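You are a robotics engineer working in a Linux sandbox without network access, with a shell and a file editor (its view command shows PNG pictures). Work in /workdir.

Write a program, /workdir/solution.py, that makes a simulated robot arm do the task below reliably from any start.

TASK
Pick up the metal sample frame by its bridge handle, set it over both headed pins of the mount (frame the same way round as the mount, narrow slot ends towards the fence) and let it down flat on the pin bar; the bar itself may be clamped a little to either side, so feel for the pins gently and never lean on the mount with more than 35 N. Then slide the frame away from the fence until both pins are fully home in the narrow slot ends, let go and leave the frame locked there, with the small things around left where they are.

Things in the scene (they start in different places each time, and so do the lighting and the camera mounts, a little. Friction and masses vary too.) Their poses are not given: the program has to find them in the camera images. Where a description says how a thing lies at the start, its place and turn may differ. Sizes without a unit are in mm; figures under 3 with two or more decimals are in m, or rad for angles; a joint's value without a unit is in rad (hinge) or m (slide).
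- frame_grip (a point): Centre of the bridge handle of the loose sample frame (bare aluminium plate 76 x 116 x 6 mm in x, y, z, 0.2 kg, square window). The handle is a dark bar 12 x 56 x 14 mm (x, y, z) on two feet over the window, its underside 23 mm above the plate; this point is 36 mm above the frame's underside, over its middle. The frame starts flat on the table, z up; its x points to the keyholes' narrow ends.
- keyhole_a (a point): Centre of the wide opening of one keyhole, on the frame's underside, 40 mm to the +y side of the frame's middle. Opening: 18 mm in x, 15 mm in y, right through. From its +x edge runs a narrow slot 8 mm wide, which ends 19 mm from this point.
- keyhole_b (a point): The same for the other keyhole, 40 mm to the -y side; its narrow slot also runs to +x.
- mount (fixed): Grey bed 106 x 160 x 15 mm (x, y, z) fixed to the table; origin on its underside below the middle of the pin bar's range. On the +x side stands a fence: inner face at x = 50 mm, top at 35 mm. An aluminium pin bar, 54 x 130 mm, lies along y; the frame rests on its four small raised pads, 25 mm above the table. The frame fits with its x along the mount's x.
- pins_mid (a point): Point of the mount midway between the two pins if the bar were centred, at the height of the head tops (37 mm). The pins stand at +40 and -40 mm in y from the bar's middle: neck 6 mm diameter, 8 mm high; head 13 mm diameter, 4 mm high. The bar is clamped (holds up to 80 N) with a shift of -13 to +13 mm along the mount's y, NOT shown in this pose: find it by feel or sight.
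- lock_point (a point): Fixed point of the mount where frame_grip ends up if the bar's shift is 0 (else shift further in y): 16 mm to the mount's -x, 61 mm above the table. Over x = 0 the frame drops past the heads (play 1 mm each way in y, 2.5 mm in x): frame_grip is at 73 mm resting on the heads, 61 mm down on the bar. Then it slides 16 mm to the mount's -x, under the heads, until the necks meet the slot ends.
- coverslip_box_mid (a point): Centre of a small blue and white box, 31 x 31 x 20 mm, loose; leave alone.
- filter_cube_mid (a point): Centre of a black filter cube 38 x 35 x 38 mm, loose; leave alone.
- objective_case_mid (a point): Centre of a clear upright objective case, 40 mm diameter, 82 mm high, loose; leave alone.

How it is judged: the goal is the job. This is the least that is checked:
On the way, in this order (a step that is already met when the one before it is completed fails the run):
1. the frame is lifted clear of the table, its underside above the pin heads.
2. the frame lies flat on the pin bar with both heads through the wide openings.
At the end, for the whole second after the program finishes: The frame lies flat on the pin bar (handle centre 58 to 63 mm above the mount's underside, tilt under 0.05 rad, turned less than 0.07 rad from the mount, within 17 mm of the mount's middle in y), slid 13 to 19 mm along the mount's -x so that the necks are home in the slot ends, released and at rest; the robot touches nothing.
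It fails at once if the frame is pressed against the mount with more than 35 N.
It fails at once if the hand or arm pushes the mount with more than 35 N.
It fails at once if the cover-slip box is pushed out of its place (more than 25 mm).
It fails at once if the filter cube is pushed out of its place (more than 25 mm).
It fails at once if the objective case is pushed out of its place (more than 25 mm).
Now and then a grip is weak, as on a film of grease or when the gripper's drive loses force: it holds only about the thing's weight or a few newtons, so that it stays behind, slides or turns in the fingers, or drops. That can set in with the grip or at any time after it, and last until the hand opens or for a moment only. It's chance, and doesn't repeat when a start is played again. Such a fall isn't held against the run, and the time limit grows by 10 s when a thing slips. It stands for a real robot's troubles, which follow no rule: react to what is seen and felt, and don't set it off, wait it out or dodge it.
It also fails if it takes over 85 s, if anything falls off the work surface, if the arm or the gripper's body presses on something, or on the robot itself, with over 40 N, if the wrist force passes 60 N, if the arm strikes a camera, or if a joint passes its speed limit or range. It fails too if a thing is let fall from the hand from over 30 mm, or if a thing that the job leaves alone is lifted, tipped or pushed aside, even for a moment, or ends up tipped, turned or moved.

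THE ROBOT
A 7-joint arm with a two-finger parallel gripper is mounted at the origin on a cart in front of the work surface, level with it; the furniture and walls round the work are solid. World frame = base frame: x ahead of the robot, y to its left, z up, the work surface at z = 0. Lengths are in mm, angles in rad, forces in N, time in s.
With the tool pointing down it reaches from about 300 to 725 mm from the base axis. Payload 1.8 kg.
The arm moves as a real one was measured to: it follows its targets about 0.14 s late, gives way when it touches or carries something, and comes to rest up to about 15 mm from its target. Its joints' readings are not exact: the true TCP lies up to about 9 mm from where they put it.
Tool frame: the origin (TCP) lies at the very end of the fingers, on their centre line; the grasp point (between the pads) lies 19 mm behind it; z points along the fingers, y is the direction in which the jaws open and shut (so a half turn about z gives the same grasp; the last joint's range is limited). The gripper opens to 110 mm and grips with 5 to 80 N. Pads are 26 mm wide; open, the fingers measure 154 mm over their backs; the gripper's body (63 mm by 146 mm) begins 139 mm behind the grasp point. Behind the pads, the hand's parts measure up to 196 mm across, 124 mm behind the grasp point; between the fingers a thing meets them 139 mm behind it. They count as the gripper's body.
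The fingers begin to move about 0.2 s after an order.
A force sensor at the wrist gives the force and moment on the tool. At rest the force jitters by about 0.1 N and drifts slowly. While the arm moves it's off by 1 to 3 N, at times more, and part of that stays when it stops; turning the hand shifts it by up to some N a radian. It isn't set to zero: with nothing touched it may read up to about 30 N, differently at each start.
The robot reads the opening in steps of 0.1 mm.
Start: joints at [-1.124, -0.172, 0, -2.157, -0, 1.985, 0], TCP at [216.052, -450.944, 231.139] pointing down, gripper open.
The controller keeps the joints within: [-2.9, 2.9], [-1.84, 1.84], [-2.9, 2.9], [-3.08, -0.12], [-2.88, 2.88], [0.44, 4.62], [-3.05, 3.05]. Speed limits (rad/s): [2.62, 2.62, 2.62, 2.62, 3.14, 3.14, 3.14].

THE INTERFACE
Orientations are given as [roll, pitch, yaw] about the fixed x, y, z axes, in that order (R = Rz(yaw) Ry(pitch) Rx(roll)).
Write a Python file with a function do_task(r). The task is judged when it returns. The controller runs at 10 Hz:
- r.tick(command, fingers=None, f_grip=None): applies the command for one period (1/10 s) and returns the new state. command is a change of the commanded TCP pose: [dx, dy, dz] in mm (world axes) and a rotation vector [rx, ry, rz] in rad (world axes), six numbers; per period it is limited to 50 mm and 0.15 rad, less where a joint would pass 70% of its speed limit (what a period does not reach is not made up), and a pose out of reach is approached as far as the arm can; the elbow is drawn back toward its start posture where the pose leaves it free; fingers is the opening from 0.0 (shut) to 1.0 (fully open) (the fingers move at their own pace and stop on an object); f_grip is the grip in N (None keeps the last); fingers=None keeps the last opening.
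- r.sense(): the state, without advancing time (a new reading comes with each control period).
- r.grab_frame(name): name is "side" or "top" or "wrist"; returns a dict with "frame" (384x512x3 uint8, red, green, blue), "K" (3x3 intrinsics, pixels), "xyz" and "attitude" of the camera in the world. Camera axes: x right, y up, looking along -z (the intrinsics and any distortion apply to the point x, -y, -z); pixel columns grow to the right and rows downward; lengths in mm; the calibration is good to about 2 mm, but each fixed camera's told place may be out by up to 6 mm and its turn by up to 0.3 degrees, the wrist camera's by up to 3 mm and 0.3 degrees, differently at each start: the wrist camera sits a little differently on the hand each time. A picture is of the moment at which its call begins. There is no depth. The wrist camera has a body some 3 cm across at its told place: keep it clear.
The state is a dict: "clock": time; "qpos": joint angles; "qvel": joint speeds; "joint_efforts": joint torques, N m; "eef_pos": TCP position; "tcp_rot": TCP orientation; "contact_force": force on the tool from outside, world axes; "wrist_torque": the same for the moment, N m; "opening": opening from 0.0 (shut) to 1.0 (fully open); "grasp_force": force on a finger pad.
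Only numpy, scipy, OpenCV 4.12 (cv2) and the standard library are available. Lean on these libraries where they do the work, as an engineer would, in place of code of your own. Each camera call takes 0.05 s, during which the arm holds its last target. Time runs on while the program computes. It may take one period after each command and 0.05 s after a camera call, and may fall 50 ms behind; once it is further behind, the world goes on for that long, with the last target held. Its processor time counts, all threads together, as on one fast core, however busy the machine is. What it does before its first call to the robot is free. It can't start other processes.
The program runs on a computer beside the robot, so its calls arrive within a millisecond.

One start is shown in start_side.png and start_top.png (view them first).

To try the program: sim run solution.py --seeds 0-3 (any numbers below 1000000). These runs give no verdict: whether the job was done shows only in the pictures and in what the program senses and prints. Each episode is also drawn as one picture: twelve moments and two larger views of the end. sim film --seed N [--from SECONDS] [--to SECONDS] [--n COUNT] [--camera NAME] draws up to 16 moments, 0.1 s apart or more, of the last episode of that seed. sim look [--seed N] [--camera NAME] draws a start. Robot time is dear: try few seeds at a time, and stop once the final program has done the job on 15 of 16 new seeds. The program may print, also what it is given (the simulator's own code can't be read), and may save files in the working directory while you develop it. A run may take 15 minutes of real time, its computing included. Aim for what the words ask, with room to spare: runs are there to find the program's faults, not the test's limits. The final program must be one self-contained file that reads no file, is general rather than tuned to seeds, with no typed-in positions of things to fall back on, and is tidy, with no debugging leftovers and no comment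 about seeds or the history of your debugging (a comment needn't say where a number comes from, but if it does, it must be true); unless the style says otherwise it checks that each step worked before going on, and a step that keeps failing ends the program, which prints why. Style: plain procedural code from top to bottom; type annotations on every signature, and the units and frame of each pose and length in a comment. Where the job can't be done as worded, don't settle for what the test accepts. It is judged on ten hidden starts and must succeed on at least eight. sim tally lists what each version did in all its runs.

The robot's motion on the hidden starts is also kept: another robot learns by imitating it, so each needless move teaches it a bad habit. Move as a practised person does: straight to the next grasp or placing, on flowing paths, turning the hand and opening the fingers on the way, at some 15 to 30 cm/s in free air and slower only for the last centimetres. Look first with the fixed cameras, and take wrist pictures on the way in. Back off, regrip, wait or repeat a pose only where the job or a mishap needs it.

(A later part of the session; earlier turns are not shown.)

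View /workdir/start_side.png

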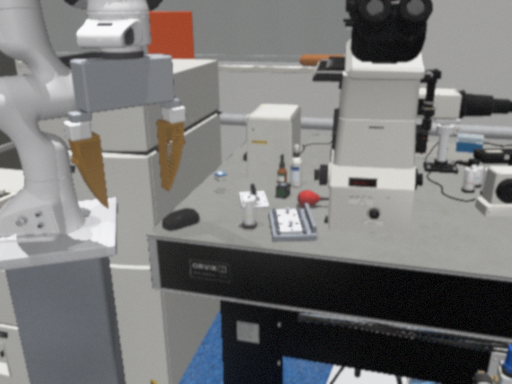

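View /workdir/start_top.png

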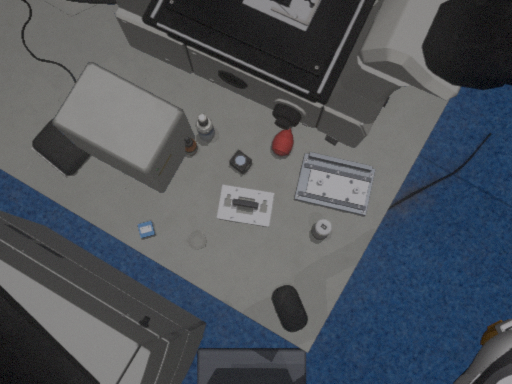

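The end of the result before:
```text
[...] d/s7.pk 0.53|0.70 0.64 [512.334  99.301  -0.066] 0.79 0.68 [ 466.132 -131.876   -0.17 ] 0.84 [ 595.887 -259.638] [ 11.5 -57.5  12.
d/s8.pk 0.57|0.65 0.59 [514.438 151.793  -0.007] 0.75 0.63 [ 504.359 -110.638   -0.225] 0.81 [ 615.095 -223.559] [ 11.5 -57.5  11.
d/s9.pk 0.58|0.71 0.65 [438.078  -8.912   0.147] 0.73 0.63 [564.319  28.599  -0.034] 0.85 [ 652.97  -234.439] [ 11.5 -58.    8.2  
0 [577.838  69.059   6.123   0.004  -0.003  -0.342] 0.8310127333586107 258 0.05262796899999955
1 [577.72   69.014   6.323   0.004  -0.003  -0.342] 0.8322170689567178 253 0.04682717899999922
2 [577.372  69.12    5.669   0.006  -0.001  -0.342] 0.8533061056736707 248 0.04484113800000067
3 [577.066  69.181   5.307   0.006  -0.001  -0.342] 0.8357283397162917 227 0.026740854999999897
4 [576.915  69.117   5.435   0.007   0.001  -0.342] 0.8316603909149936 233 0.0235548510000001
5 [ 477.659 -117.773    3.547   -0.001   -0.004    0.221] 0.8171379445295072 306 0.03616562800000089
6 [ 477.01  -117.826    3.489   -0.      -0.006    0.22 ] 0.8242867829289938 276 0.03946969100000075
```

```bash
cd /workdir; cat > p2.py <<'E'


def find_loose_frame(view: Record, near: Array) -> tuple[float, Array]:
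    """Agreement and pose of the frame lying, perhaps aslant, within 100 mm of a point (mm, world)."""
    area = near[:2] + np.array([[-100.0], [100.0]])
    fits = []
    for height in (0.0, 18.0, HEAD_TOP):
        for guess in search(view, PLATE_EDGES, area, height, np.arange(-np.pi / 2, np.pi / 2, 0.1), 2):
            for roll, pitch in ((0, 0), (0.25, 0), (-0.25, 0), (0, 0.3), (0, -0.3)):
                start = shifted(guess, [0, 0, 0, roll, pitch, 0])
                pose = fit_frame(view, start, [10, 10, 15, 0.2, 0.2, 0.1], (7, 5, 3, 2))
                fits.append((frame_agreement(view, pose), pose))
    best = max(fits, key=lambda fit: fit[0])[1]
    poses = [fit_frame(view, shifted(best, [0, 0, 0, 0, 0, turn]), [5, 5, 10, 0.1, 0.1, 0.1]) for turn in (0, np.pi)]
    return max(((frame_agreement(view, pose), pose) for pose in poses), key=lambda fit: fit[0])


def fit_frame(view: Record, start: Array, spread: Any, reaches: tuple = (4, 2.5, 1.5)) -> Array:
    """The frame's pose, fitted from a start pose of the given spread (mm and rad, the frame's axes)."""
    return fit_edges(view, start, frame_in_sight(view, start), start, spread, reaches)


def frame_agreement(view: Record, frame: Array) -> float:
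    """How well (0..1) the picture bears out the frame at that pose."""
    return agreement(view, frame, frame_in_sight(view, frame))


# ---------------------------------------------------------------- moving

# The arm is soft and its joints stick, so each command leads the path by what friction, damping,
# inertia and load will take. The figures come from a model fitted to the arm's logged motion.
LINKS = [(0, 0.333, 0), (0, 0, -1), (0, 0.316, 1), (0.0825, 0, 1), (-0.0825, 0.384, -1), (0, 0, 1),
         (0.088, 0, 1)]                                              # a (m), d (m), twist (quarter turns)
FLANGE, TOOL = 0.107, 0.3483                                         # m along the last joint's axis
JOINT_STIFFNESS = np.diag([20, 15, 25, 12.5, 17.5, 12.5, 5])         # N m/rad
FLANGE_STIFFNESS = np.diag([375, 375, 375, 7.5, 7.5, 7.5])           # N/m and N m/rad
FRICTION = np.array([1.45, 0.9, 1.0, 0.75, 0.25, 0.2, 0.09])         # N m
TO_MM = np.array([1000, 1000, 1000, 1, 1, 1])
UP = np.array([0, 0, 1, 0, 0, 0])                                    # picks a waypoint's height
ACROSS = 1 - UP                                                      # picks all the rest

FULL_OPENING = 110.0  # mm
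AJAR = 0.4            # opening that clears the handle
GRIP = 50.0           # N
WEIGHT = 2.0          # N, the frame's
PACE = 190.0          # mm/s, mean speed of a free move
TOUCH = 4.5           # N, more than the force sensor is off while moving
BLOCKED = 15.0        # N


def new_arm(r: Any) -> Record:
    """The arm's working state. Its path is a base waypoint plus overlapping smooth strokes."""
    state = r.sense()
    arm = Record(r=r, state=state, clock=state["clock"], strokes=[], trim=np.zeros(6), load=0.0,
                 touching=False, force_zero=np.array(state["contact_force"]), ticks=0)
    arm.base = waypoint_of(tcp(arm))
    arm.command = tcp(arm)
    return arm


def tcp(arm: Record) -> Array:
    """The TCP's pose as the joints read."""
    return pose_of(arm.state["eef_pos"], arm.state["tcp_rot"])


def force(arm: Record) -> Array:
    """The force on the tool (N, world axes) beyond what was read in free air."""
    return arm.state["contact_force"] - arm.force_zero


def waypoint_of(pose: Array) -> Array:
    """The waypoint of a TCP pose; the roll of a tool pointing down is kept near +pi."""
    roll, pitch, yaw = Rotation.from_matrix(pose[:3, :3]).as_euler("xyz")
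    return np.r_[pose[:3, 3], roll % (2 * np.pi), pitch, yaw]


def world_gap(start: Array, end: Array) -> Array:
    """The move (mm) and rotation vector (rad) from one pose to another, in world axes."""
    return np.r_[end[:3, 3] - start[:3, 3], Rotation.from_matrix(end[:3, :3] @ start[:3, :3].T).as_rotvec()]


def path_at(arm: Record, time: float) -> Array:
    """The planned waypoint at a clock time (s)."""
    waypoint = arm.base.copy()
    for start, duration, change in arm.strokes:
        u = min(max((time - start) / duration, 0.0), 1.0)
        waypoint += change * (u * u * (3 - 2 * u) + u - np.sin(2 * np.pi * u) / (2 * np.pi)) / 2
    return waypoint


def path_pose(arm: Record, time: float) -> Array:
    """The planned TCP pose at a clock time (s)."""
    waypoint = path_at(arm, time)
    return pose_of(waypoint[:3], waypoint[3:])


def stroke(arm: Record, goal: Array, duration: float, axes: Any = 1, delay: float = 0.0) -> float:
    """Blend in a stroke that ends the path at the goal TCP pose on the given axes; returns its end (s)."""
    start = arm.clock + 0.1 + delay
    arm.strokes.append((start, duration, axes * (waypoint_of(goal) - path_at(arm, np.inf))))
    return start + duration


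def halt(arm: Record) -> None:
    """Drop the rest of the path and stay where the arm is."""
    arm.base, arm.strokes = waypoint_of(tcp(arm)), []


def raised(pose: Array, height: float) -> Array:
    """The pose moved up by height (mm, world)."""
    return pose_of([0, 0, height], [0, 0, 0]) @ pose


def jacobians(joints: Array) -> list[Array]:
    """Jacobians (m and rad, world axes) of the TCP and of the flange."""
    link, origins, axes = np.eye(4), [], []
    for (a, d, twist), angle in zip(LINKS, joints):
        link = link @ pose_of([a, 0, 0], [twist * np.pi / 2, 0, 0]) @ pose_of([0, 0, d], [0, 0, angle])
        origins.append(link[:3, 3])
        axes.append(link[:3, 2])
    return [np.vstack([np.cross(axes, origins[-1] + length * axes[-1] - origins).T, np.transpose(axes)])
            for length in (TOOL, FLANGE)]


def advance(arm: Record, fingers: float | None = None) -> None:
    """Follow the path for one control period."""
    state = arm.state
    at_tcp, at_flange = jacobians(state["qpos"])
    error = world_gap(tcp(arm), path_pose(arm, state["clock"]))
    speed_error = (world_gap(path_pose(arm, state["clock"] - 0.05), path_pose(arm, state["clock"] + 0.05)) / 0.1
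                   - TO_MM * (at_tcp @ state["qvel"]))
    before, target, after = (path_pose(arm, arm.clock + 0.115 + step) for step in (-0.1, 0.0, 0.1))
    speed = world_gap(before, after) / 0.2
    acceleration = (world_gap(target, after) - world_gap(before, target))[:3] / 0.01
    joint_speed = np.linalg.pinv(at_tcp) @ ((speed + error / 0.55) / TO_MM)
    torque = FRICTION * np.tanh(joint_speed / 0.03) + at_tcp[2] * arm.load
    give = TO_MM * (at_tcp @ np.linalg.solve(at_flange.T @ FLANGE_STIFFNESS @ at_flange + JOINT_STIFFNESS, torque))
    if not arm.touching:
        arm.trim += 0.14 * error / (1 + np.linalg.norm(speed[:3]) / 45)
    lead = give + arm.trim + 0.9 * error + 0.04 * speed_error + 0.12 * speed + 0.015 * np.r_[acceleration, 0, 0, 0]
    command = shifted(target, (lead.reshape(2, 3) @ target[:3, :3]).ravel())
    change = world_gap(arm.command, command)
    change /= max(1.0, np.linalg.norm(change[:3]) / 45, np.linalg.norm(change[3:]) / 0.12)
    arm.command = shifted(arm.command, (change.reshape(2, 3) @ arm.command[:3, :3]).ravel())
    arm.state = arm.r.tick(change.tolist(), fingers, GRIP)
    arm.clock = arm.state["clock"]
    arm.ticks += 1


def follow(arm: Record, end: float, fingers: float | None = None) -> None:
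    """Follow the path until the clock time end (s)."""
    while arm.clock < end:
        advance(arm, fingers)


def look(arm: Record) -> Record:
    """A wrist picture, taken straight after a control period so that it goes with arm.state."""
    shot = arm.r.grab_frame("wrist")
    arm.clock += 0.05
    return make_view(shot, told_camera(shot))


def catch_up(arm: Record) -> None:
    """Read the clock again after a long computation, with the arm at rest."""
    advance(arm)
    advance(arm)


# ---------------------------------------------------------------- the job

CARRY = 65.0  # mm from the table up to the frame's underside when nothing tall is near
HOVER = 43.0  # the same, just above the pin heads
TRIES = 4


def survey(arm: Record) -> Record | None:
    """The frame's and the bar's pose, and the objective case's place, from the top camera."""
    shot = arm.r.grab_frame("top")
    view = make_view(shot, told_camera(shot))
    yaws = np.arange(-np.pi / 2, np.pi / 2, 0.1)
    frame_score, frame = find_on_table(view, FRAME_EDGES, yaws)
    bar_score, bar = find_on_table(view, MOUNT_EDGES, yaws)
    case_score, case = find_on_table(view, CAP_EDGES, yaws[:1])
    advance(arm)
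    if min(frame_score, bar_score) < 0.45:
        return None
    return Record(frame=frame, bar=bar, case=case[:3, 3] if case_score > 0.65 else None, bar_seen=False,
                  frame_seen=False, held=np.eye(4), rest=frame)


def grasp_in_frame(arm: Record, job: Record) -> Array:
    """The TCP pose in the frame's frame that grips the handle with the least turning of the hand."""
    grasps = [pose_of([0, 0, HANDLE_MID - PAD_MID], [np.pi, 0, yaw]) for yaw in (-np.pi / 2, np.pi / 2)]
    now = waypoint_of(tcp(arm))[5]
    return min(grasps, key=lambda grasp: sum(abs(waypoint_of(part @ grasp)[5] - now) for part in (job.frame, job.bar)))


def sight_frame(job: Record, view: Record) -> None:
    """Refine the pose of the frame, lying free, from a wrist picture."""
    start = best_shift(view, job.frame, frame_in_sight(view, job.frame), 4 if job.frame_seen else 20)
    pose = fit_frame(view, start, [5, 5, 8, 0.01, 0.01, 0.05])
    if frame_agreement(view, pose) > 0.5:
        if not job.frame_seen:  # the top camera is off by about as much at the mount
            job.bar = pose_of(pose[:3, 3] - job.frame[:3, 3], [0, 0, 0]) @ job.bar
        job.frame, job.frame_seen = pose, True


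def pick(arm: Record, job: Record) -> str:
    """Reach for the handle, looking on the way in, and grip it. Returns the mishap, or ''."""
    grasp = grasp_in_frame(arm, job)
    start = offset(job.frame @ grasp, tcp(arm))
    height = float(np.clip(-start[2], 0, 130))
    above = shifted(job.frame @ grasp, [0, 0, -height, 0, 0, 0])
    travel = max(np.linalg.norm(world_gap(tcp(arm), above)[:3]) / PACE, 0.7)
    stroke(arm, above, travel)
    end = stroke(arm, job.frame @ grasp, 0.7 + height / 110, delay=max(travel - 1.1, 0.1))
    while arm.clock < end - 0.1:
        advance(arm, AJAR)
        left = offset(job.frame @ grasp, tcp(arm))
        if np.hypot(*left[:2]) < 70 and left[2] < -15 and arm.ticks % 2:
            sight_frame(job, look(arm))
            stroke(arm, job.frame @ grasp, 0.5)
        if left[2] < -30:
            arm.force_zero += 0.5 * force(arm)
        elif not job.frame_seen:
            return "the wrist camera did not find the frame"
        elif force(arm)[2] > BLOCKED:
            return "the fingers met something on the way to the handle"
    for _ in range(10):
        advance(arm, 0.0)
        if arm.state["opening"] * FULL_OPENING < 16:
            break
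    view = look(arm)
    start = best_shift(view, job.frame, frame_in_sight(view, job.frame), 5)
    job.frame = job.rest = fit_frame(view, start, [3, 3, 1, 0.005, 0.005, 0.03])
    job.held = np.linalg.inv(tcp(arm)) @ job.frame
    return "" if holding(arm) else "the fingers did not close on the handle"


def holding(arm: Record) -> bool:
    """Whether the fingers stand as far apart as the handle is thick."""
    return 8 < arm.state["opening"] * FULL_OPENING < 17


def sight_held_frame(arm: Record, job: Record, view: Record) -> bool:
    """Check the frame's pose in the fingers and renew it if it has slipped; returns whether it has."""
    expected = tcp(arm) @ job.held
    score = frame_agreement(view, expected)
    starts = [expected]
    if score < 0.4:
        starts += [job.frame] + [shifted(expected, [0, HANDLE_MID * roll, sink, roll, 0, 0])
                                 for roll, sink in ((0, -10), (0.15, -3), (-0.15, -3))]
    fits = [fit_frame(view, start, [0.5, 4, 8, 0.1, 0.01, 0.01], (5, 3, 1.5)) for start in starts]
    best_score, best = max(((frame_agreement(view, pose), pose) for pose in fits), key=lambda fit: fit[0])
    slipped = best_score > max(score + 0.08, 0.4)
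    job.frame = best if slipped else expected
    job.held = np.linalg.inv(tcp(arm)) @ job.frame
    return slipped


def sight_bar(job: Record, view: Record) -> None:
    """Refine the bar's pose from what a wrist picture shows of it past the frame."""
    cover = silhouette(view, job.frame, True)
    view = Record(**{**vars(view), "slope": view.slope * (cover == 0)[..., None]})
    start = best_shift(view, job.bar, in_sight(view, job.bar, MOUNT_EDGES), 2 if job.bar_seen else 10)
    edges = in_sight(view, start, MOUNT_EDGES, cover)
    pose = fit_edges(view, start, edges, start, [3, 3, 1.5, 0.002, 0.002, 0.01], (3, 2, 1.5))
    lengthwise = np.abs(edges[:, 4]) > 0.7  # the edges that tell where the bar is clamped
    if min(agreement(view, pose, edges[lengthwise]), agreement(view, pose, edges[~lengthwise])) > 0.45:
        job.bar, job.bar_seen = pose, True


def tcp_for(job: Record, x: float, z: float) -> Array:
    """The TCP pose that holds the frame level with its origin at x, 0, z (mm, the bar's frame)."""
    return shifted(job.bar, [x, 0, z, 0, 0, 0]) @ np.linalg.inv(job.held)


def frame_on_bar(arm: Record, job: Record) -> Array:
    """The held frame's position (mm) and rotation vector (rad) in the bar's frame."""
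    return offset(job.bar, tcp(arm) @ job.held)


def carry_height(job: Record) -> float:
    """Height for the frame's underside (mm above the table) that clears all on the way to the mount."""
    way = np.linspace(job.frame[:3, 3], job.bar[:3, 3], 20)
    if job.case is None or np.linalg.norm((way - job.case)[:, :2], axis=1).min() < CASE_RADIUS + 85:
        return CASE_TOP + 25
    return max(CARRY, offset(job.bar, job.frame)[2] + 45)


def carry(arm: Record, job: Record) -> str:
    """Lift the frame and swing it over the pins, watching it and the bar. Returns the mishap, or ''."""
    height = carry_height(job)
    rise = height - offset(job.bar, job.frame)[2]
    lift_time, sink_time = 0.5 + rise / 150, 0.6 + (height - HOVER) / 100
    travel = 0.55 + np.linalg.norm((job.bar - job.frame)[:2, 3]) / 230
    wait = lift_time * (0.4 if height < CASE_TOP else 0.6)
    arm.load = WEIGHT
    stroke(arm, raised(tcp(arm), rise), lift_time, UP)
    stroke(arm, tcp_for(job, 0, HOVER), travel, ACROSS, wait)
    end = stroke(arm, tcp_for(job, 0, HOVER), sink_time, UP, wait + travel - 0.4)
    while arm.clock < end - 0.35:
        advance(arm)
        if not holding(arm):
            return "the frame fell from the fingers"
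        if np.linalg.norm(force(arm)) > BLOCKED:
            put_back(arm, job)
            return "the frame caught on something"
        moved = np.linalg.norm((tcp(arm) @ job.held - job.rest)[:2, 3])
        if arm.ticks % 2:
            view = look(arm)
            if sight_held_frame(arm, job, view) and moved < 25:
                put_back(arm, job)
                return "the frame slipped as it was lifted"
            if np.hypot(*frame_on_bar(arm, job)[:2]) < 30:
                sight_bar(job, view)
            stroke(arm, tcp_for(job, 0, HOVER), 0.4)
    return ""


def put_back(arm: Record, job: Record) -> None:
    """Set the frame down where it was picked up."""
    halt(arm)
    goal = job.rest @ np.linalg.inv(job.held)
    distance = np.linalg.norm(world_gap(tcp(arm), goal)[:3])
    stroke(arm, goal, 0.3 + distance / PACE, ACROSS)
    end = stroke(arm, goal, 0.4 + distance / 100, UP)
    while arm.clock < end and force(arm)[2] < 2 * TOUCH:
        advance(arm)


def line_up(arm: Record, job: Record, aside: float) -> str:
    """Hold the keyholes over the heads, aside mm along the bar's y. Returns the mishap, or ''."""
    deadline = arm.clock + 4.0
    while holding(arm):
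        miss = frame_on_bar(arm, job) - [0, aside, 0, 0, 0, 0]
        arm.force_zero += 0.5 * force(arm) * (miss[2] > HEAD_TOP + 4)
        if job.bar_seen and (np.all(np.abs(miss[[0, 1, 5]]) < [1.8, 0.9, 0.015]) or arm.clock > deadline):
            return ""
        if arm.clock > deadline:
            put_back(arm, job)
            return "the wrist camera did not find the pins"
        watch(arm, job, aside)
    return "the frame fell from the fingers"


def watch(arm: Record, job: Record, aside: float) -> None:
    """One control period over the pins, steering by sight to aside mm along the bar's y."""
    advance(arm)
    if arm.ticks % 2:
        view = look(arm)
        sight_held_frame(arm, job, view)
        sight_bar(job, view)
        stroke(arm, shifted(job.bar, [0, aside, SEAT, 0, 0, 0]) @ np.linalg.inv(job.held), 0.3, ACROSS)


def seat(arm: Record, job: Record) -> str:
    """Let the frame down over the heads until it is felt on the bar. Returns the mishap, or ''."""
    for aside in (0.0, 0.0, 0.9, -0.9, 1.8, -1.8):  # mm along the bar's y
        mishap = line_up(arm, job, aside)
        if mishap:
            return mishap
        end = stroke(arm, tcp_for(job, 0, SEAT - 5), 1.3, UP)
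        while arm.clock < end + 0.3 and force(arm)[2] < TOUCH and holding(arm):
            watch(arm, job, aside)
        halt(arm)
        sight_held_frame(arm, job, look(arm))
        if not holding(arm):
            return "the frame fell from the fingers"
        if is_seated(job):
            return ""
        follow(arm, stroke(arm, tcp_for(job, 0, HOVER - 1), 0.4, UP))
    put_back(arm, job)
    return "the keyholes would not go over the heads"


def is_seated(job: Record) -> bool:
    """Whether the frame, as last seen, lies flat on the bar with the pins through its keyholes."""
    x, y, z, roll, pitch, yaw = offset(job.bar, job.frame)
    return -SLIDE - 3 < x < 5 and abs(y) < 2.5 and abs(z - SEAT) < 5 and max(abs(roll), abs(pitch), abs(yaw)) < 0.06


def is_home(job: Record) -> bool:
    """Whether the frame, as last seen, is seated with the necks in the slot ends."""
    return is_seated(job) and offset(job.bar, job.frame)[0] < 1.2 - SLIDE


def slide(arm: Record, job: Record) -> str:
    """Slide the frame from the fence until the slot ends are felt. Returns the mishap, or ''."""
    arm.touching, arm.load = True, 0.0
    stroke(arm, tcp_for(job, -SLIDE - 2, SEAT), 0.9, ACROSS)
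    deadline = arm.clock + 3.0
    while arm.clock < deadline:
        advance(arm)
        push = force(arm) @ job.bar[:3, 0]
        if push > BLOCKED or (push > TOUCH + 1.5 and frame_on_bar(arm, job)[0] < 1.5 - SLIDE):
            break
        if arm.clock > deadline - 2.0:
            stroke(arm, pose_of(-0.7 * job.bar[:3, 0], [0, 0, 0]) @ path_pose(arm, np.inf), 0.2)
    halt(arm)
    view = look(arm)
    sight_held_frame(arm, job, view)
    sight_bar(job, view)
    return "" if is_home(job) else "the frame stopped short of the slot ends"


def let_go(arm: Record) -> None:
    """Open the fingers where the hand is."""
    halt(arm)
    arm.load = 0.0
    for _ in range(8):
        advance(arm, AJAR)
        if arm.state["opening"] > 0.6 * AJAR:
            break
    arm.touching = False


def withdraw(arm: Record, job: Record) -> str:
    """Rise clear of the handle and see that the frame stayed home. Returns the mishap, or ''."""
    follow(arm, stroke(arm, raised(tcp(arm), 60), 0.8, UP) - 0.1)
    view = look(arm)
    sight_frame(job, view)
    sight_bar(job, view)
    return "" if is_home(job) and frame_agreement(view, job.frame) > 0.4 else "the frame did not stay home"


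def find_again(arm: Record, job: Record) -> bool:
    """Find the frame after a mishap: where it was last seen, or else from above. Returns whether it was."""
    view = look(arm)
    for start in (job.frame, job.rest):
        pose = fit_frame(view, start, [5, 5, 5, 0.03, 0.03, 0.05])
        if frame_agreement(view, pose) > 0.65:
            job.frame = pose
            return True
    for height in (130.0, 190.0):  # mm, the TCP above the table
        yaw = waypoint_of(tcp(arm))[5]
        above = pose_of([*job.frame[:2, 3], height], [np.pi, 0, yaw])
        stroke(arm, above, 0.9, UP)
        follow(arm, stroke(arm, above, 0.7, ACROSS, 0.3), AJAR if arm.state["eef_pos"][2] < 0 else 0.8)
        score, pose = find_loose_frame(look(arm), job.frame[:3, 3])
        catch_up(arm)
        if score > 0.5:
            job.frame, job.frame_seen = pose, True
            return True
    return False


def do_task(r: Any) -> None:
    """Lock the frame on the mount, starting again from the grip after a mishap."""
    arm = new_arm(r)
    job = survey(arm) or survey(arm)
    if job is None:
        print("Stopped: the top camera does not show both the frame and the mount.")
        return
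    for _ in range(TRIES):
        mishap = pick(arm, job)
        if not mishap and not is_seated(job):
            mishap = carry(arm, job) or seat(arm, job)
        mishap = mishap or slide(arm, job)
        let_go(arm)
        mishap = mishap or withdraw(arm, job)
        if not mishap:
            print("The frame is locked on the mount.")
            return
        print(f"Mishap: {mishap}.")
        if not find_again(arm, job):
            print("Stopped: the frame is nowhere to be seen.")
            return
    print(f"Stopped after {TRIES} tries: {mishap}.")
E
cat > wrap.py <<'E'

import pickle as _pk, time as _tm
_LOG=[];_PIC=[];_EV=[]
class _R:
    def __init__(s,r): s.r=r
    def sense(s): return s.r.sense()
    def grab_frame(s,n):
        f=s.r.grab_frame(n);_PIC.append(dict(n=n,shot=f,state=s.r.sense(),t=_G['arm'].clock if 'arm' in _G else 0,st=_G['arm'].state if 'arm' in _G else None));return f
    def tick(s,c,f=None,g=None):
        if _FAULT: c,f,g=_FAULT(c,f,g)
        st=s.r.tick(c,f,g);a=_G['arm'];j=_G.get('job')
        _LOG.append(dict(s=st,c=c,f=f,ref=path_at(a,st['clock']),F=st['contact_force']-a.force_zero,ph=_G.get('ph'),cmd=waypoint_of(a.command),rel=offset(j.bar,pose_of(st['eef_pos'],st['tcp_rot'])@j.held) if j else np.zeros(6)))
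        if j and _PIC and 'frame' not in _PIC[-1]: _PIC[-1].update(frame=j.frame,bar=j.bar,held=j.held,seen=j.bar_seen,ph=_G.get('ph'))
        return st
_G={};_FAULT=None
def _w(n):
    f=globals()[n]
    def g(*a,**k):
        old=_G.get('ph');_G['ph']=n;o=f(*a,**k)
        if n=='new_arm':_G['arm']=o
        if n=='survey':_G['job']=o
        _EV.append(f"{n}@{_G['arm'].clock:.1f}"+(f'[{o}]' if isinstance(o,str) and o else ''));_G['ph']=old;return o
    globals()[n]=g
for _n in 'new_arm survey pick carry line_up seat slide let_go withdraw find_again put_back'.split(): _w(_n)
_do=do_task
def do_task(r):
    try: _do(_R(r))
    finally:
        j=_G.get('job');print(' '.join(_EV[1:]))
        if j: _PIC[-1].update(frame=j.frame,bar=j.bar,held=j.held,seen=j.bar_seen,ph='end');print('final',offset(j.bar,j.frame).round(3).tolist())
        n=f'd/run_{_tm.time_ns()}.pk';_pk.dump((_LOG,_PIC),open(n,'wb'));print(n)
E
cat > go.sh <<'E'
cd /workdir; [ -f p1.py ] && cat p1.py p2.py > solution.py; cat solution.py wrap.py $2 > dev.py
sim run dev.py --seeds $1 > log.txt; grep -v 'd/run_\|printed:\|drawn' log.txt | sed 's/(forces smoothed.*limit)//'
python3 - <<'F'
import re,os
for b in re.split(r'(?=^seed \d+:)',open('log.txt').read(),flags=re.M):
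    m=re.search(r'd/run_\d+\.pk',b)
    if m: os.rename(m[0],'d/r%s.pk'%re.match(r'seed (\d+)',b)[1])
F
E
cat > show.py <<'E'
import sys,pickle
from solution import *
np.set_printoptions(precision=1,suppress=True,linewidth=220,floatmode='fixed',sign=' ')
L,P=pickle.load(open(f'd/r{sys.argv[1]}.pk','rb'));t0=float(sys.argv[2]);t1=float(sys.argv[3])
k=np.r_[1,1,1,100,100,100]
for l in L:
    s=l['s']
    if t0<=s['clock']<=t1:
        w=waypoint_of(pose_of(s['eef_pos'],s['tcp_rot']))
        print(f"{s['clock']:.2f} {l['ph'][:5]:5}",w[:3],'e',((w-l['ref'])*k)[:3],'F',l['F'],'rel',l['rel']*k,f"o{s['opening']*110:.1f} g{s['grasp_force']:.0f}")
ims=[]
for p in P:
    if p['n']=='wrist' and t0<=p['t']<=t1 and 'frame' in p:
        v=make_view(p['shot'],told_camera(p['shot']));c=silhouette(v,p['frame'],True);Eb=in_sight(v,p['bar'],MOUNT_EDGES,c);Ef=frame_in_sight(v,p['frame'])
        T=pose_of(p['st']['eef_pos'],p['st']['tcp_rot']);ft=fit_frame(v,p['frame'],[.5,4,8,.1,.01,.01],(5,3,1.5));lw=np.abs(Eb[:,4])>.7
        print(f"pic {p['t']:.2f} fr {agreement(v,p['frame'],Ef):.2f}->{frame_agreement(v,ft):.2f}",offset(p['frame'],ft)*k,f"bar {p['seen']} {agreement(v,p['bar'],Eb[lw]):.2f}/{lw.sum()} {agreement(v,p['bar'],Eb[~lw]):.2f}",p['bar'][:3,3],'held',p['held'][:3,3])
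        S=2;im=cv2.resize(p['shot']['frame'][:,:,::-1],None,fx=S,fy=S,interpolation=cv2.INTER_CUBIC)
        for Tt,E,col in((p['frame'],Ef,(0,0,255)),(p['bar'],Eb,(0,255,0))):
            for q in pixels(v,Tt,E[:,:3]): cv2.circle(im,tuple(np.int32((q+.5)*S*16-8)),12,col,-1,cv2.LINE_AA,4)
        im=im[100:600,340:830].copy();cv2.putText(im,f"{p['t']:.2f}",(5,20),0,.7,(0,255,255),2);ims.append(im)
if ims:
    if len(ims)>12: ims=[ims[int(round(i))] for i in np.linspace(0,len(ims)-1,12)]
    while len(ims)%4: ims.append(ims[0]*0)
    cv2.imwrite('a.png',np.vstack([np.hstack(ims[i:i+4]) for i in range(0,len(ims),4)]))
E
bash go.sh 0; python3 show.py 0 2.5 16
```

View /workdir/a.png

```text
seed 0: ran (13.52 s, 0.33 s of it while the program computed)
  peaks : {'wrist_N': 6.98, 'joint_speed': 0.4}
    The frame is locked on the mount.
    survey@0.4 pick@5.0 carry@7.2 line_up@7.2 seat@8.7 slide@11.0 let_go@11.3 withdraw@12.2
    final [-16.35, -0.837, 25.637, -0.005, -0.012, 0.001]
1 run
2.52 pick  [ 455.4 -102.5  175.2] e [-0.1  2.8  0.2] F [-0.5 -1.3 -1.4] rel [ -14.1   19.9  175.2 -186.9  252.1   -0.6] o44.0 g0
2.62 pick  [471.7 -76.5 170.6] e [-0.9  4.1 -0.3] F [ 0.8  0.0 -0.6] rel [   7.3   41.8  170.6 -182.0  255.4    0.2] o44.0 g0
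2.72 pick  [485.5 -55.6 166.8] e [-3.2  1.9 -0.4] F [ 1.1  2.3 -1.6] rel [  25.2   59.4  166.8  177.7 -258.6    0.2] o44.0 g0
2.82 pick  [500.3 -34.7 163.6] e [-3.3  1.2  0.1] F [ 0.3 -0.4  0.9] rel [  44.1   76.6  163.6  173.3 -261.6    0.7] o44.0 g0
2.92 pick  [514.5 -14.8 159.6] e [-2.7  1.4  0.7] F [ 1.4 -0.7  0.5] rel [  62.3   93.1  159.6 -169.5  264.5   -0.7] o44.0 g0
3.02 pick  [ 526.6    2.6  154.0] e [-2.8  1.1  0.8] F [-1.8 -3.0  2.4] rel [  77.7  107.5  154.0 -165.8  266.8   -0.5] o44.0 g0
3.12 pick  [ 537.5   18.3  146.5] e [-2.7  1.4  0.3] F [ 0.8  1.2 -1.2] rel [  91.7  120.6  146.5 -162.6  268.8   -0.2] o44.0 g0
3.22 pick  [ 547.3   32.7  137.5] e [-2.2  2.4 -0.3] F [-0.7 -0.7  0.7] rel [ 104.3  132.6  137.5 -159.7  270.3    0.1] o44.0 g0
3.42 pick  [ 559.0   51.1  119.5] e [-4.8  0.1  3.1] F [-0.8  0.5 -0.0] rel [ 116.6  147.3  112.5 -156.4  272.1    1.8] o44.0 g0
3.52 pick  [ 565.3   54.0  111.5] e [-3.7 -4.0  5.8] F [ 0.8 -0.5 -0.5] rel [ 123.3  148.7  104.5 -154.4  273.4    0.5] o44.0 g0
3.67 pick  [ 574.9   64.4   92.1] e [ 0.2 -0.6  1.7] F [-0.5  0.3  0.2] rel [ 134.9  156.9   85.1 -152.2  274.5   -1.2] o44.0 g0
3.77 pick  [ 576.9   71.4   76.3] e [ 0.2  3.9 -3.3] F [ 0.7  1.0 -0.2] rel [ 138.4  163.3   69.3 -152.3  274.1   -0.4] o44.0 g0
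3.92 pick  [ 577.2   70.4   58.0] e [-0.0  2.1 -4.4] F [-0.6  0.6 -1.5] rel [ 138.4  162.3   51.0 -152.3  274.1    0.7] o44.0 g0
4.03 pick  [ 578.6   65.9   50.5] e [ 1.5 -2.5 -1.3] F [-0.1 -0.3  0.5] rel [ 138.9  157.5   43.5 -151.7  274.2    0.0] o44.0 g0
4.17 pick  [ 578.8   65.5   40.6] e [ 1.8 -3.1  2.1] F [ 0.2 -1.6  0.8] rel [ 139.0  157.1   33.7 -151.8  273.7   -0.5] o44.0 g0
4.28 pick  [ 577.7   68.5   33.5] e [ 0.8 -0.2  1.7] F [ 0.4 -0.4  1.2] rel [ 138.5  160.4   26.5 -152.3  273.2   -0.3] o44.0 g0
4.38 pick  [ 576.8   69.9   26.1] e [-0.0  1.2 -0.8] F [-0.8  0.9 -0.0] rel [ 137.9  161.9   19.1 -152.5  273.1   -0.1] o44.0 g0
4.47 pick  [ 576.9   68.1   21.1] e [ 0.2 -0.6 -2.9] F [ 0.5  0.5 -0.8] rel [ 137.7  160.1   14.1 -152.1  273.4    0.0] o44.0 g0
4.58 pick  [ 577.1   65.6   19.6] e [ 0.6 -3.2 -2.9] F [ 0.6 -0.8  0.4] rel [ 137.3  157.6   12.6 -151.4  273.9   -0.1] o44.0 g0
4.67 pick  [ 576.7   66.5   19.2] e [ 0.2 -2.3 -3.0] F [-0.1 -1.3  0.1] rel [ 137.1  158.6   12.2 -151.1  273.9    0.6] o44.0 g0
4.78 pick  [ 576.1   68.9   18.9] e [-0.4  0.1 -3.3] F [-0.2 -0.8  0.3] rel [ 137.1  161.1   11.9 -151.5  273.7    0.9] o44.0 g0
4.88 pick  [ 576.0   69.9   19.0] e [-0.5  1.1 -3.2] F [ 0.1 -0.4  0.1] rel [ 137.2  162.0   12.0 -151.9  273.7    0.5] o18.1 g0
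4.97 pick  [ 576.1   69.6   19.1] e [-0.5  0.8 -3.1] F [ 0.3  0.2 -1.1] rel [ 137.2  161.8   12.1 -151.8  273.8    0.4] o9.5 g50
5.12 carry [ 576.3   69.2   19.7] e [-0.3  0.4 -2.5] F [-0.9 -0.3 -2.8] rel [137.4 160.5  -1.2   1.7  -0.9 -55.5] o9.5 g50
5.28 carry [ 577.8   67.6   23.6] e [ 1.3 -1.2 -1.5] F [ 0.5 -1.3 -3.0] rel [138.7 158.6   2.7   1.8  -1.3 -55.5] o9.5 g50
5.38 carry [ 576.3   67.8   29.5] e [-0.2 -1.0 -1.5] F [-0.1 -0.4 -3.0] rel [137.3 159.1   8.6   1.9  -1.0 -55.6] o9.5 g50
5.53 carry [ 574.8   69.6   43.3] e [-1.6  0.9 -2.3] F [ 0.1 -0.1 -1.8] rel [136.1 161.3  22.4   1.9  -0.7 -55.4] o9.5 g50
5.62 carry [ 574.4   68.0   54.7] e [-0.9  1.4 -2.6] F [-0.6  1.2 -2.5] rel [135.4 159.8  33.8   2.1  -0.9 -54.7] o9.5 g50
5.78 carry [ 573.4   56.6   72.2] e [ 3.4 -0.2 -1.1] F [ 1.2 -0.6 -1.1] rel [132.1 148.7  51.3   1.8  -1.5 -52.6] o9.5 g50
5.88 carry [ 568.1   44.3   80.0] e [ 4.4 -0.9 -0.7] F [ 1.5 -0.4 -0.3] rel [124.3 137.9  59.1   1.5  -1.4 -48.7] o9.5 g50
6.03 carry [ 553.8   20.4   84.8] e [ 3.5 -0.3 -0.9] F [ 0.8  1.6 -0.2] rel [105.3 117.5  63.9   1.0  -0.8 -42.2] o9.5 g50
6.12 carry [ 542.6    0.2   85.0] e [ 3.2 -0.4 -0.9] F [-0.1  1.7 -1.8] rel [ 90.1 100.2  64.1   1.1  -0.6 -35.6] o9.5 g50
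6.28 carry [525.6 -35.2  85.1] e [ 4.0 -3.0 -0.8] F [-1.7 -0.6 -2.0] rel [ 66.0  69.1  64.2   0.8  -0.6 -26.8] o9.5 g50
6.38 carry [513.5 -57.4  85.3] e [ 3.6 -3.7 -0.6] F [ 0.5 -0.9 -2.7] rel [ 49.6  50.0  64.4   0.5  -0.3 -19.7] o9.5 g50
6.53 carry [496.4 -83.5  85.6] e [ 1.9 -1.7 -0.2] F [-1.6 -2.0 -2.3] rel [ 27.4  28.1  64.8   0.2  -0.0 -11.5] o9.5 g50
6.62 carry [488.0 -96.1  85.6] e [ 1.4  0.3 -0.2] F [-1.2 -0.2 -1.7] rel [16.5 17.5 64.7  0.0 -0.1 -6.6] o9.5 g50
6.78 carry [ 479.8 -111.2   83.5] e [ 1.0 -0.4  0.3] F [-1.2 -1.1 -1.7] rel [ 4.0  4.9 64.0 -0.2 -0.3 -2.4] o9.5 g50
6.88 carry [ 476.9 -116.3   80.5] e [ 0.5 -0.9  1.0] F [-0.4 -1.2 -1.0] rel [ 0.2  0.4 61.0 -0.2 -0.4 -1.0] o9.5 g50
7.03 carry [ 475.4 -116.8   74.6] e [-1.1 -0.0  2.6] F [-0.4 -0.3 -1.9] rel [-0.8  0.6 55.2 -0.1 -0.2 -0.6] o9.5 g50
7.12 carry [ 476.1 -116.5   69.9] e [-0.7  0.3  2.5] F [-0.8  0.4 -1.3] rel [-0.1  0.7 50.5  0.0 -0.1 -0.5] o9.5 g50
7.28 seat  [ 477.2 -116.6   63.3] e [ 0.7  0.5  0.0] F [ 0.1 -0.3 -2.3] rel [ 1.2  0.5 44.1  0.1 -0.1 -0.6] o9.5 g50
7.38 seat  [ 476.9 -116.4   61.0] e [ 0.6  0.8 -1.2] F [ 0.6 -0.2 -2.0] rel [ 0.9  0.7 41.8  0.2  0.0 -0.6] o9.5 g50
7.53 seat  [ 476.9 -116.4   60.7] e [ 0.7  0.9  0.1] F [ 0.1 -0.1 -1.4] rel [ 1.0  0.8 41.7  0.2  0.0 -0.6] o9.5 g50
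7.62 seat  [ 477.5 -116.6   60.3] e [ 1.3  0.8  1.4] F [ 0.1 -0.1 -1.6] rel [ 1.6  0.5 41.2  0.1 -0.3 -0.6] o9.5 g50
7.78 seat  [ 476.8 -116.3   57.2] e [ 0.7  1.0  2.0] F [-0.1  0.1 -1.2] rel [ 1.1  0.8 38.4  0.0 -0.4 -0.6] o9.5 g50
7.88 seat  [ 476.0 -116.0   53.6] e [-0.1  1.3  1.3] F [ 0.0  0.2 -0.9] rel [ 0.4  1.3 34.8  0.1 -0.3 -0.6] o9.5 g50
8.03 seat  [ 476.2 -116.1   48.0] e [ 0.3  1.2  0.4] F [ 0.0 -0.2 -2.0] rel [ 0.7  1.2 29.4  0.2 -0.2 -0.7] o9.5 g50
8.12 seat  [ 476.4 -116.2   44.8] e [ 0.6  1.2 -0.0] F [-0.3 -0.1 -1.4] rel [ 0.9  1.1 26.2  0.3 -0.2 -0.6] o9.5 g50
8.28 seat  [ 476.5 -116.3   43.6] e [ 0.8  1.1  2.1] F [-2.0  0.7  3.7] rel [ 1.0  0.9 25.0  0.3 -0.1 -0.5] o9.5 g50
8.38 seat  [ 476.6 -116.3   43.6] e [ 0.8  1.1  3.5] F [-2.0  0.7  3.5] rel [ 1.0  0.9 25.0  0.3 -0.1 -0.5] o9.5 g50
8.53 seat  [ 476.5 -116.3   43.6] e [ 0.7  1.1  4.4] F [-2.2  0.8  4.4] rel [ 1.0  0.9 25.0  0.3 -0.1 -0.5] o9.5 g50
8.62 seat  [ 476.5 -116.3   43.6] e [ 0.7  1.1  4.4] F [-2.0  0.6  5.1] rel [ 0.9  0.9 25.0  0.3 -0.1 -0.5] o9.5 g50
8.82 slide [ 476.4 -116.3   43.5] e [-0.0 -0.0 -0.0] F [-2.3  1.0  5.8] rel [ 0.9  0.9 25.0  0.3 -0.1 -0.5] o9.5 g50
8.93 slide [ 476.3 -116.3   43.5] e [ 0.3  0.1 -0.0] F [-1.2  1.2  4.6] rel [ 0.8  0.9 25.0  0.3 -0.1 -0.5] o9.5 g50
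9.03 slide [ 476.1 -116.4   43.5] e [ 1.4  0.4 -0.1] F [ 1.1  1.5  2.7] rel [ 0.6  0.9 24.9  0.2 -0.2 -0.5] o9.5 g50
9.12 slide [ 475.6 -116.9   43.5] e [ 3.3  0.5 -0.1] F [ 2.2  1.5  2.6] rel [ 0.0  0.5 24.9  0.0 -0.6 -0.4] o9.5 g50
9.22 slide [ 472.9 -118.7   43.5] e [ 3.8 -0.4 -0.1] F [ 1.7  0.7  1.2] rel [-3.0 -0.7 24.9 -0.1 -0.7 -0.3] o9.5 g50
9.32 slide [ 468.5 -120.9   43.5] e [ 2.9 -1.5 -0.1] F [ 2.1  0.5  1.4] rel [-7.8 -1.8 24.9 -0.1 -0.5 -0.3] o9.5 g50
9.43 slide [ 466.5 -120.8   43.5] e [ 4.1 -0.6 -0.1] F [ 2.6  0.3  1.5] rel [-9.7 -1.3 24.9 -0.2 -0.7 -0.1] o9.5 g50
9.53 slide [ 463.9 -120.9   43.4] e [ 3.9 -0.0 -0.1] F [ 1.8  0.3  1.2] rel [-12.3  -0.8  24.9  -0.2  -0.6  -0.2] o9.5 g50
9.62 slide [ 461.7 -121.3   43.4] e [ 3.1 -0.1 -0.1] F [ 2.1  0.2  1.8] rel [-14.6  -0.8  24.8  -0.1  -0.5  -0.3] o9.5 g50
9.72 slide [ 461.1 -121.5   43.4] e [ 2.9 -0.1 -0.2] F [ 1.3  0.1  1.6] rel [-15.1  -0.8  24.8  -0.1  -0.4  -0.3] o9.5 g50
9.82 slide [ 461.1 -121.5   43.4] e [ 2.9 -0.1 -0.2] F [ 1.6 -0.1  1.7] rel [-15.1  -0.8  24.8  -0.1  -0.4  -0.3] o9.5 g50
9.93 slide [ 461.1 -121.5   43.4] e [ 2.9 -0.1 -0.2] F [ 1.8 -0.0  1.7] rel [-15.1  -0.8  24.8  -0.1  -0.4  -0.3] o9.5 g50
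10.03 slide [ 461.1 -121.5   43.4] e [ 3.2 -0.1 -0.2] F [ 1.6  0.4  1.5] rel [-15.1  -0.8  24.8  -0.1  -0.4  -0.3] o9.5 g50
10.12 slide [ 461.1 -121.5   43.4] e [ 3.9  0.1 -0.2] F [ 2.2  0.6  1.5] rel [-15.2  -0.8  24.8  -0.1  -0.4  -0.3] o9.5 g50
10.22 slide [ 460.6 -121.7   43.4] e [ 4.1  0.1 -0.2] F [ 1.7  0.7  2.0] rel [-15.7  -0.8  24.8  -0.1  -0.4  -0.2] o9.5 g50
10.32 slide [ 459.8 -122.0   43.4] e [ 4.0 -0.0 -0.2] F [ 3.5  1.2  0.3] rel [-16.5  -0.9  24.8  -0.1  -0.4  -0.2] o9.5 g50
10.43 slide [ 459.8 -121.9   43.4] e [ 4.7  0.1 -0.2] F [ 3.8  0.7  0.6] rel [-16.5  -0.9  24.8  -0.2  -0.6  -0.1] o9.5 g50
10.53 slide [ 459.8 -122.0   43.4] e [ 5.3  0.2 -0.2] F [ 4.1  1.0  0.2] rel [-16.5  -1.0  24.8  -0.2  -0.6  -0.1] o9.5 g50
10.62 slide [ 459.7 -122.0   43.4] e [ 5.9  0.4 -0.2] F [ 4.6  1.2  0.1] rel [-16.6  -1.0  24.8  -0.3  -0.7  -0.1] o9.5 g50
10.72 slide [ 459.6 -122.0   43.4] e [ 6.5  0.5 -0.2] F [ 5.0  1.3 -0.2] rel [-16.7  -1.0  24.8  -0.3  -0.8  -0.1] o9.5 g50
10.82 slide [ 459.5 -122.0   43.4] e [ 7.1  0.6 -0.1] F [ 5.5  1.5 -0.7] rel [-16.7  -1.0  24.9  -0.4  -0.9  -0.1] o9.5 g50
10.93 slide [ 459.5 -122.1   43.4] e [ 7.7  0.8 -0.1] F [ 6.2  1.9 -1.1] rel [-16.8  -1.0  24.9  -0.4  -1.0  -0.0] o9.5 g50
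11.07 let_g [ 459.8 -122.0   43.5] e [ 0.3  0.1  0.1] F [ 3.1  0.7 -0.7] rel [-16.2  -1.0  25.1  -0.5  -1.1   0.2] o9.5 g50
11.18 let_g [ 460.0 -121.9   43.6] e [ 0.5  0.2  0.1] F [ 1.6 -0.1  0.2] rel [-16.0  -1.0  25.1  -0.5  -1.2   0.2] o9.5 g50
11.28 let_g [ 459.8 -122.2   43.6] e [ 0.4 -0.1  0.1] F [-0.3 -0.2  1.1] rel [-16.2  -1.3  25.1  -0.5  -1.2   0.1] o33.6 g0
11.38 withd [ 459.5 -122.6   43.5] e [ 0.0 -0.5  0.1] F [ 0.1 -0.7  0.9] rel [-16.6  -1.6  25.1  -0.5  -1.1   0.0] o42.7 g0
11.47 withd [ 457.7 -122.1   43.6] e [-1.8 -0.1 -1.5] F [ 0.1 -0.3 -1.1] rel [-18.3  -0.7  25.2  -0.2  -0.6   0.0] o43.9 g0
11.57 withd [ 456.7 -121.7   47.7] e [-2.7  0.4 -3.1] F [-0.2 -0.1 -0.1] rel [-19.3  -0.0  29.3   0.0  -0.1   0.1] o44.0 g0
11.68 withd [ 458.5 -122.1   57.7] e [-0.9 -0.0 -3.1] F [-0.1 -1.2  1.0] rel [-17.6  -0.8  39.3  -0.1  -0.1   0.1] o44.0 g0
11.78 withd [ 460.5 -122.9   71.3] e [ 1.0 -0.8 -2.2] F [ 0.2 -1.2  1.6] rel [-15.8  -2.0  52.9  -0.3  -0.4   0.1] o44.0 g0
11.88 withd [ 460.4 -123.3   84.6] e [ 0.9 -1.2 -1.5] F [-0.7 -1.3  1.0] rel [-15.9  -2.4  66.2  -0.5  -0.6   0.0] o44.0 g0
11.97 withd [ 459.0 -123.1   94.7] e [-0.4 -1.0 -1.4] F [ 0.4 -1.0  1.3] rel [-17.2  -1.9  76.2  -0.6  -0.7   0.0] o44.0 g0
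12.07 withd [ 458.1 -122.7  100.4] e [-1.4 -0.6 -1.5] F [ 0.1  0.2  1.4] rel [-18.1  -1.4  82.0  -0.7  -0.8   0.1] o44.0 g0
12.18 withd [ 458.0 -122.5  102.2] e [-1.5 -0.4 -1.3] F [-0.0 -0.2  1.1] rel [-18.1  -1.2  83.8  -0.8  -0.9   0.1] o44.0 g0
pic 3.22 fr 0.84->0.84 [ 0.0 -0.1  0.2  0.1 -0.4 -0.0] bar False 0.50/48 0.13 [ 476.2 -117.5    7.0] held [ 0.0  0.0  0.0]
pic 3.52 fr 0.82->0.83 [-0.0  0.2 -0.5  1.1 -0.0  0.0] bar False 0.00/11 0.00 [ 476.2 -117.5    7.0] held [ 0.0  0.0  0.0]
pic 3.77 fr 0.84->0.84 [-0.0  0.1 -0.3  0.9  0.0  0.0] bar False 0.00/0 0.00 [ 476.2 -117.5    7.0] held [ 0.0  0.0  0.0]
pic 4.03 fr 0.83->0.84 [-0.0  0.0 -0.2  0.5  0.0  0.0] bar False 0.00/0 0.00 [ 476.2 -117.5    7.0] held [ 0.0  0.0  0.0]
pic 4.97 fr 0.83->0.83 [-0.0  0.2  1.0  2.9  0.1  0.0] bar False 0.00/0 0.00 [ 476.2 -117.5    7.0] held [ 0.8 -0.5 13.9]
pic 5.12 fr 0.83->0.82 [-0.1  0.2  1.1  3.1  0.1 -0.1] bar False 0.00/0 0.00 [ 476.2 -117.5    7.0] held [ 0.8 -0.5 13.9]
pic 5.38 fr 0.81->0.81 [-0.1  0.2  1.1  3.1  0.0 -0.1] bar False 0.00/0 0.00 [ 476.2 -117.5    7.0] held [ 0.8 -0.5 13.9]
pic 5.62 fr 0.78->0.77 [-0.1  0.2  1.2  3.3  0.0 -0.1] bar False 0.00/0 0.00 [ 476.2 -117.5    7.0] held [ 0.8 -0.5 13.9]
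pic 5.88 fr 0.74->0.74 [-0.0  0.2  1.2  3.3  0.1 -0.2] bar False 0.00/14 0.00 [ 476.2 -117.5    7.0] held [ 0.8 -0.5 13.9]
pic 6.12 fr 0.76->0.76 [-0.0  0.2  0.9  2.8  0.1 -0.2] bar False 0.47/51 0.10 [ 476.2 -117.5    7.0] held [ 0.8 -0.5 13.9]
pic 6.38 fr 0.61->0.62 [-0.0  0.3  0.8  3.0 -0.0 -0.2] bar False 0.42/74 0.08 [ 476.2 -117.5    7.0] held [ 0.8 -0.5 13.9]
pic 6.62 fr 0.63->0.67 [-0.0  0.3  0.8  2.4  0.0 -0.3] bar True 0.83/36 0.79 [ 477.6 -117.5    5.7] held [ 0.8 -0.5 13.9]
pic 6.88 fr 0.52->0.56 [-0.0  0.2  0.8  2.2  0.0 -0.2] bar True 0.82/35 0.82 [ 477.0 -117.9    5.5] held [ 0.8 -0.5 13.9]
pic 7.12 fr 0.52->0.56 [-0.0  0.3  0.8  2.2  0.0 -0.2] bar True 0.82/37 0.82 [ 476.9 -118.0    5.3] held [ 0.8 -0.5 13.9]
pic 7.38 fr 0.54->0.58 [-0.0  0.2  0.8  2.1 -0.0 -0.2] bar True 0.83/37 0.82 [ 476.7 -118.1    5.2] held [ 0.8 -0.5 13.9]
pic 7.62 fr 0.53->0.58 [-0.0  0.3  0.9  2.3 -0.0 -0.2] bar True 0.83/38 0.81 [ 476.6 -118.1    4.9] held [ 0.8 -0.5 13.9]
pic 7.88 fr 0.54->0.59 [-0.0  0.2  0.9  2.1 -0.0 -0.2] bar True 0.83/37 0.82 [ 476.5 -118.1    4.7] held [ 0.8 -0.5 13.9]
pic 8.12 fr 0.54->0.58 [-0.0  0.3  0.8  2.4 -0.0 -0.2] bar True 0.84/36 0.00 [ 476.5 -118.1    4.7] held [ 0.8 -0.5 13.9]
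pic 8.38 fr 0.54->0.58 [ 0.0  0.2  0.5  1.9  0.0 -0.3] bar True 0.83/36 0.00 [ 476.5 -118.1    4.7] held [ 0.8 -0.5 13.9]
pic 8.68 fr 0.55->0.58 [ 0.1  0.3  0.6  2.0  0.1 -0.2] bar True 0.84/36 0.00 [ 476.5 -118.1    4.7] held [ 0.8 -0.5 13.9]
pic 10.93 fr 0.44->0.46 [ 0.2  0.5  0.2  2.3  0.1  0.0] bar True 0.84/25 0.87 [ 476.2 -118.2    4.6] held [ 0.8 -0.5 13.9]
pic 12.18 fr 0.51->0.51 [-0.0 -0.0 -0.0 -0.1 -0.1  0.0] bar True 0.83/37 0.87 [ 477.3 -117.9    3.6] held [ 0.8 -0.5 13.9]
```

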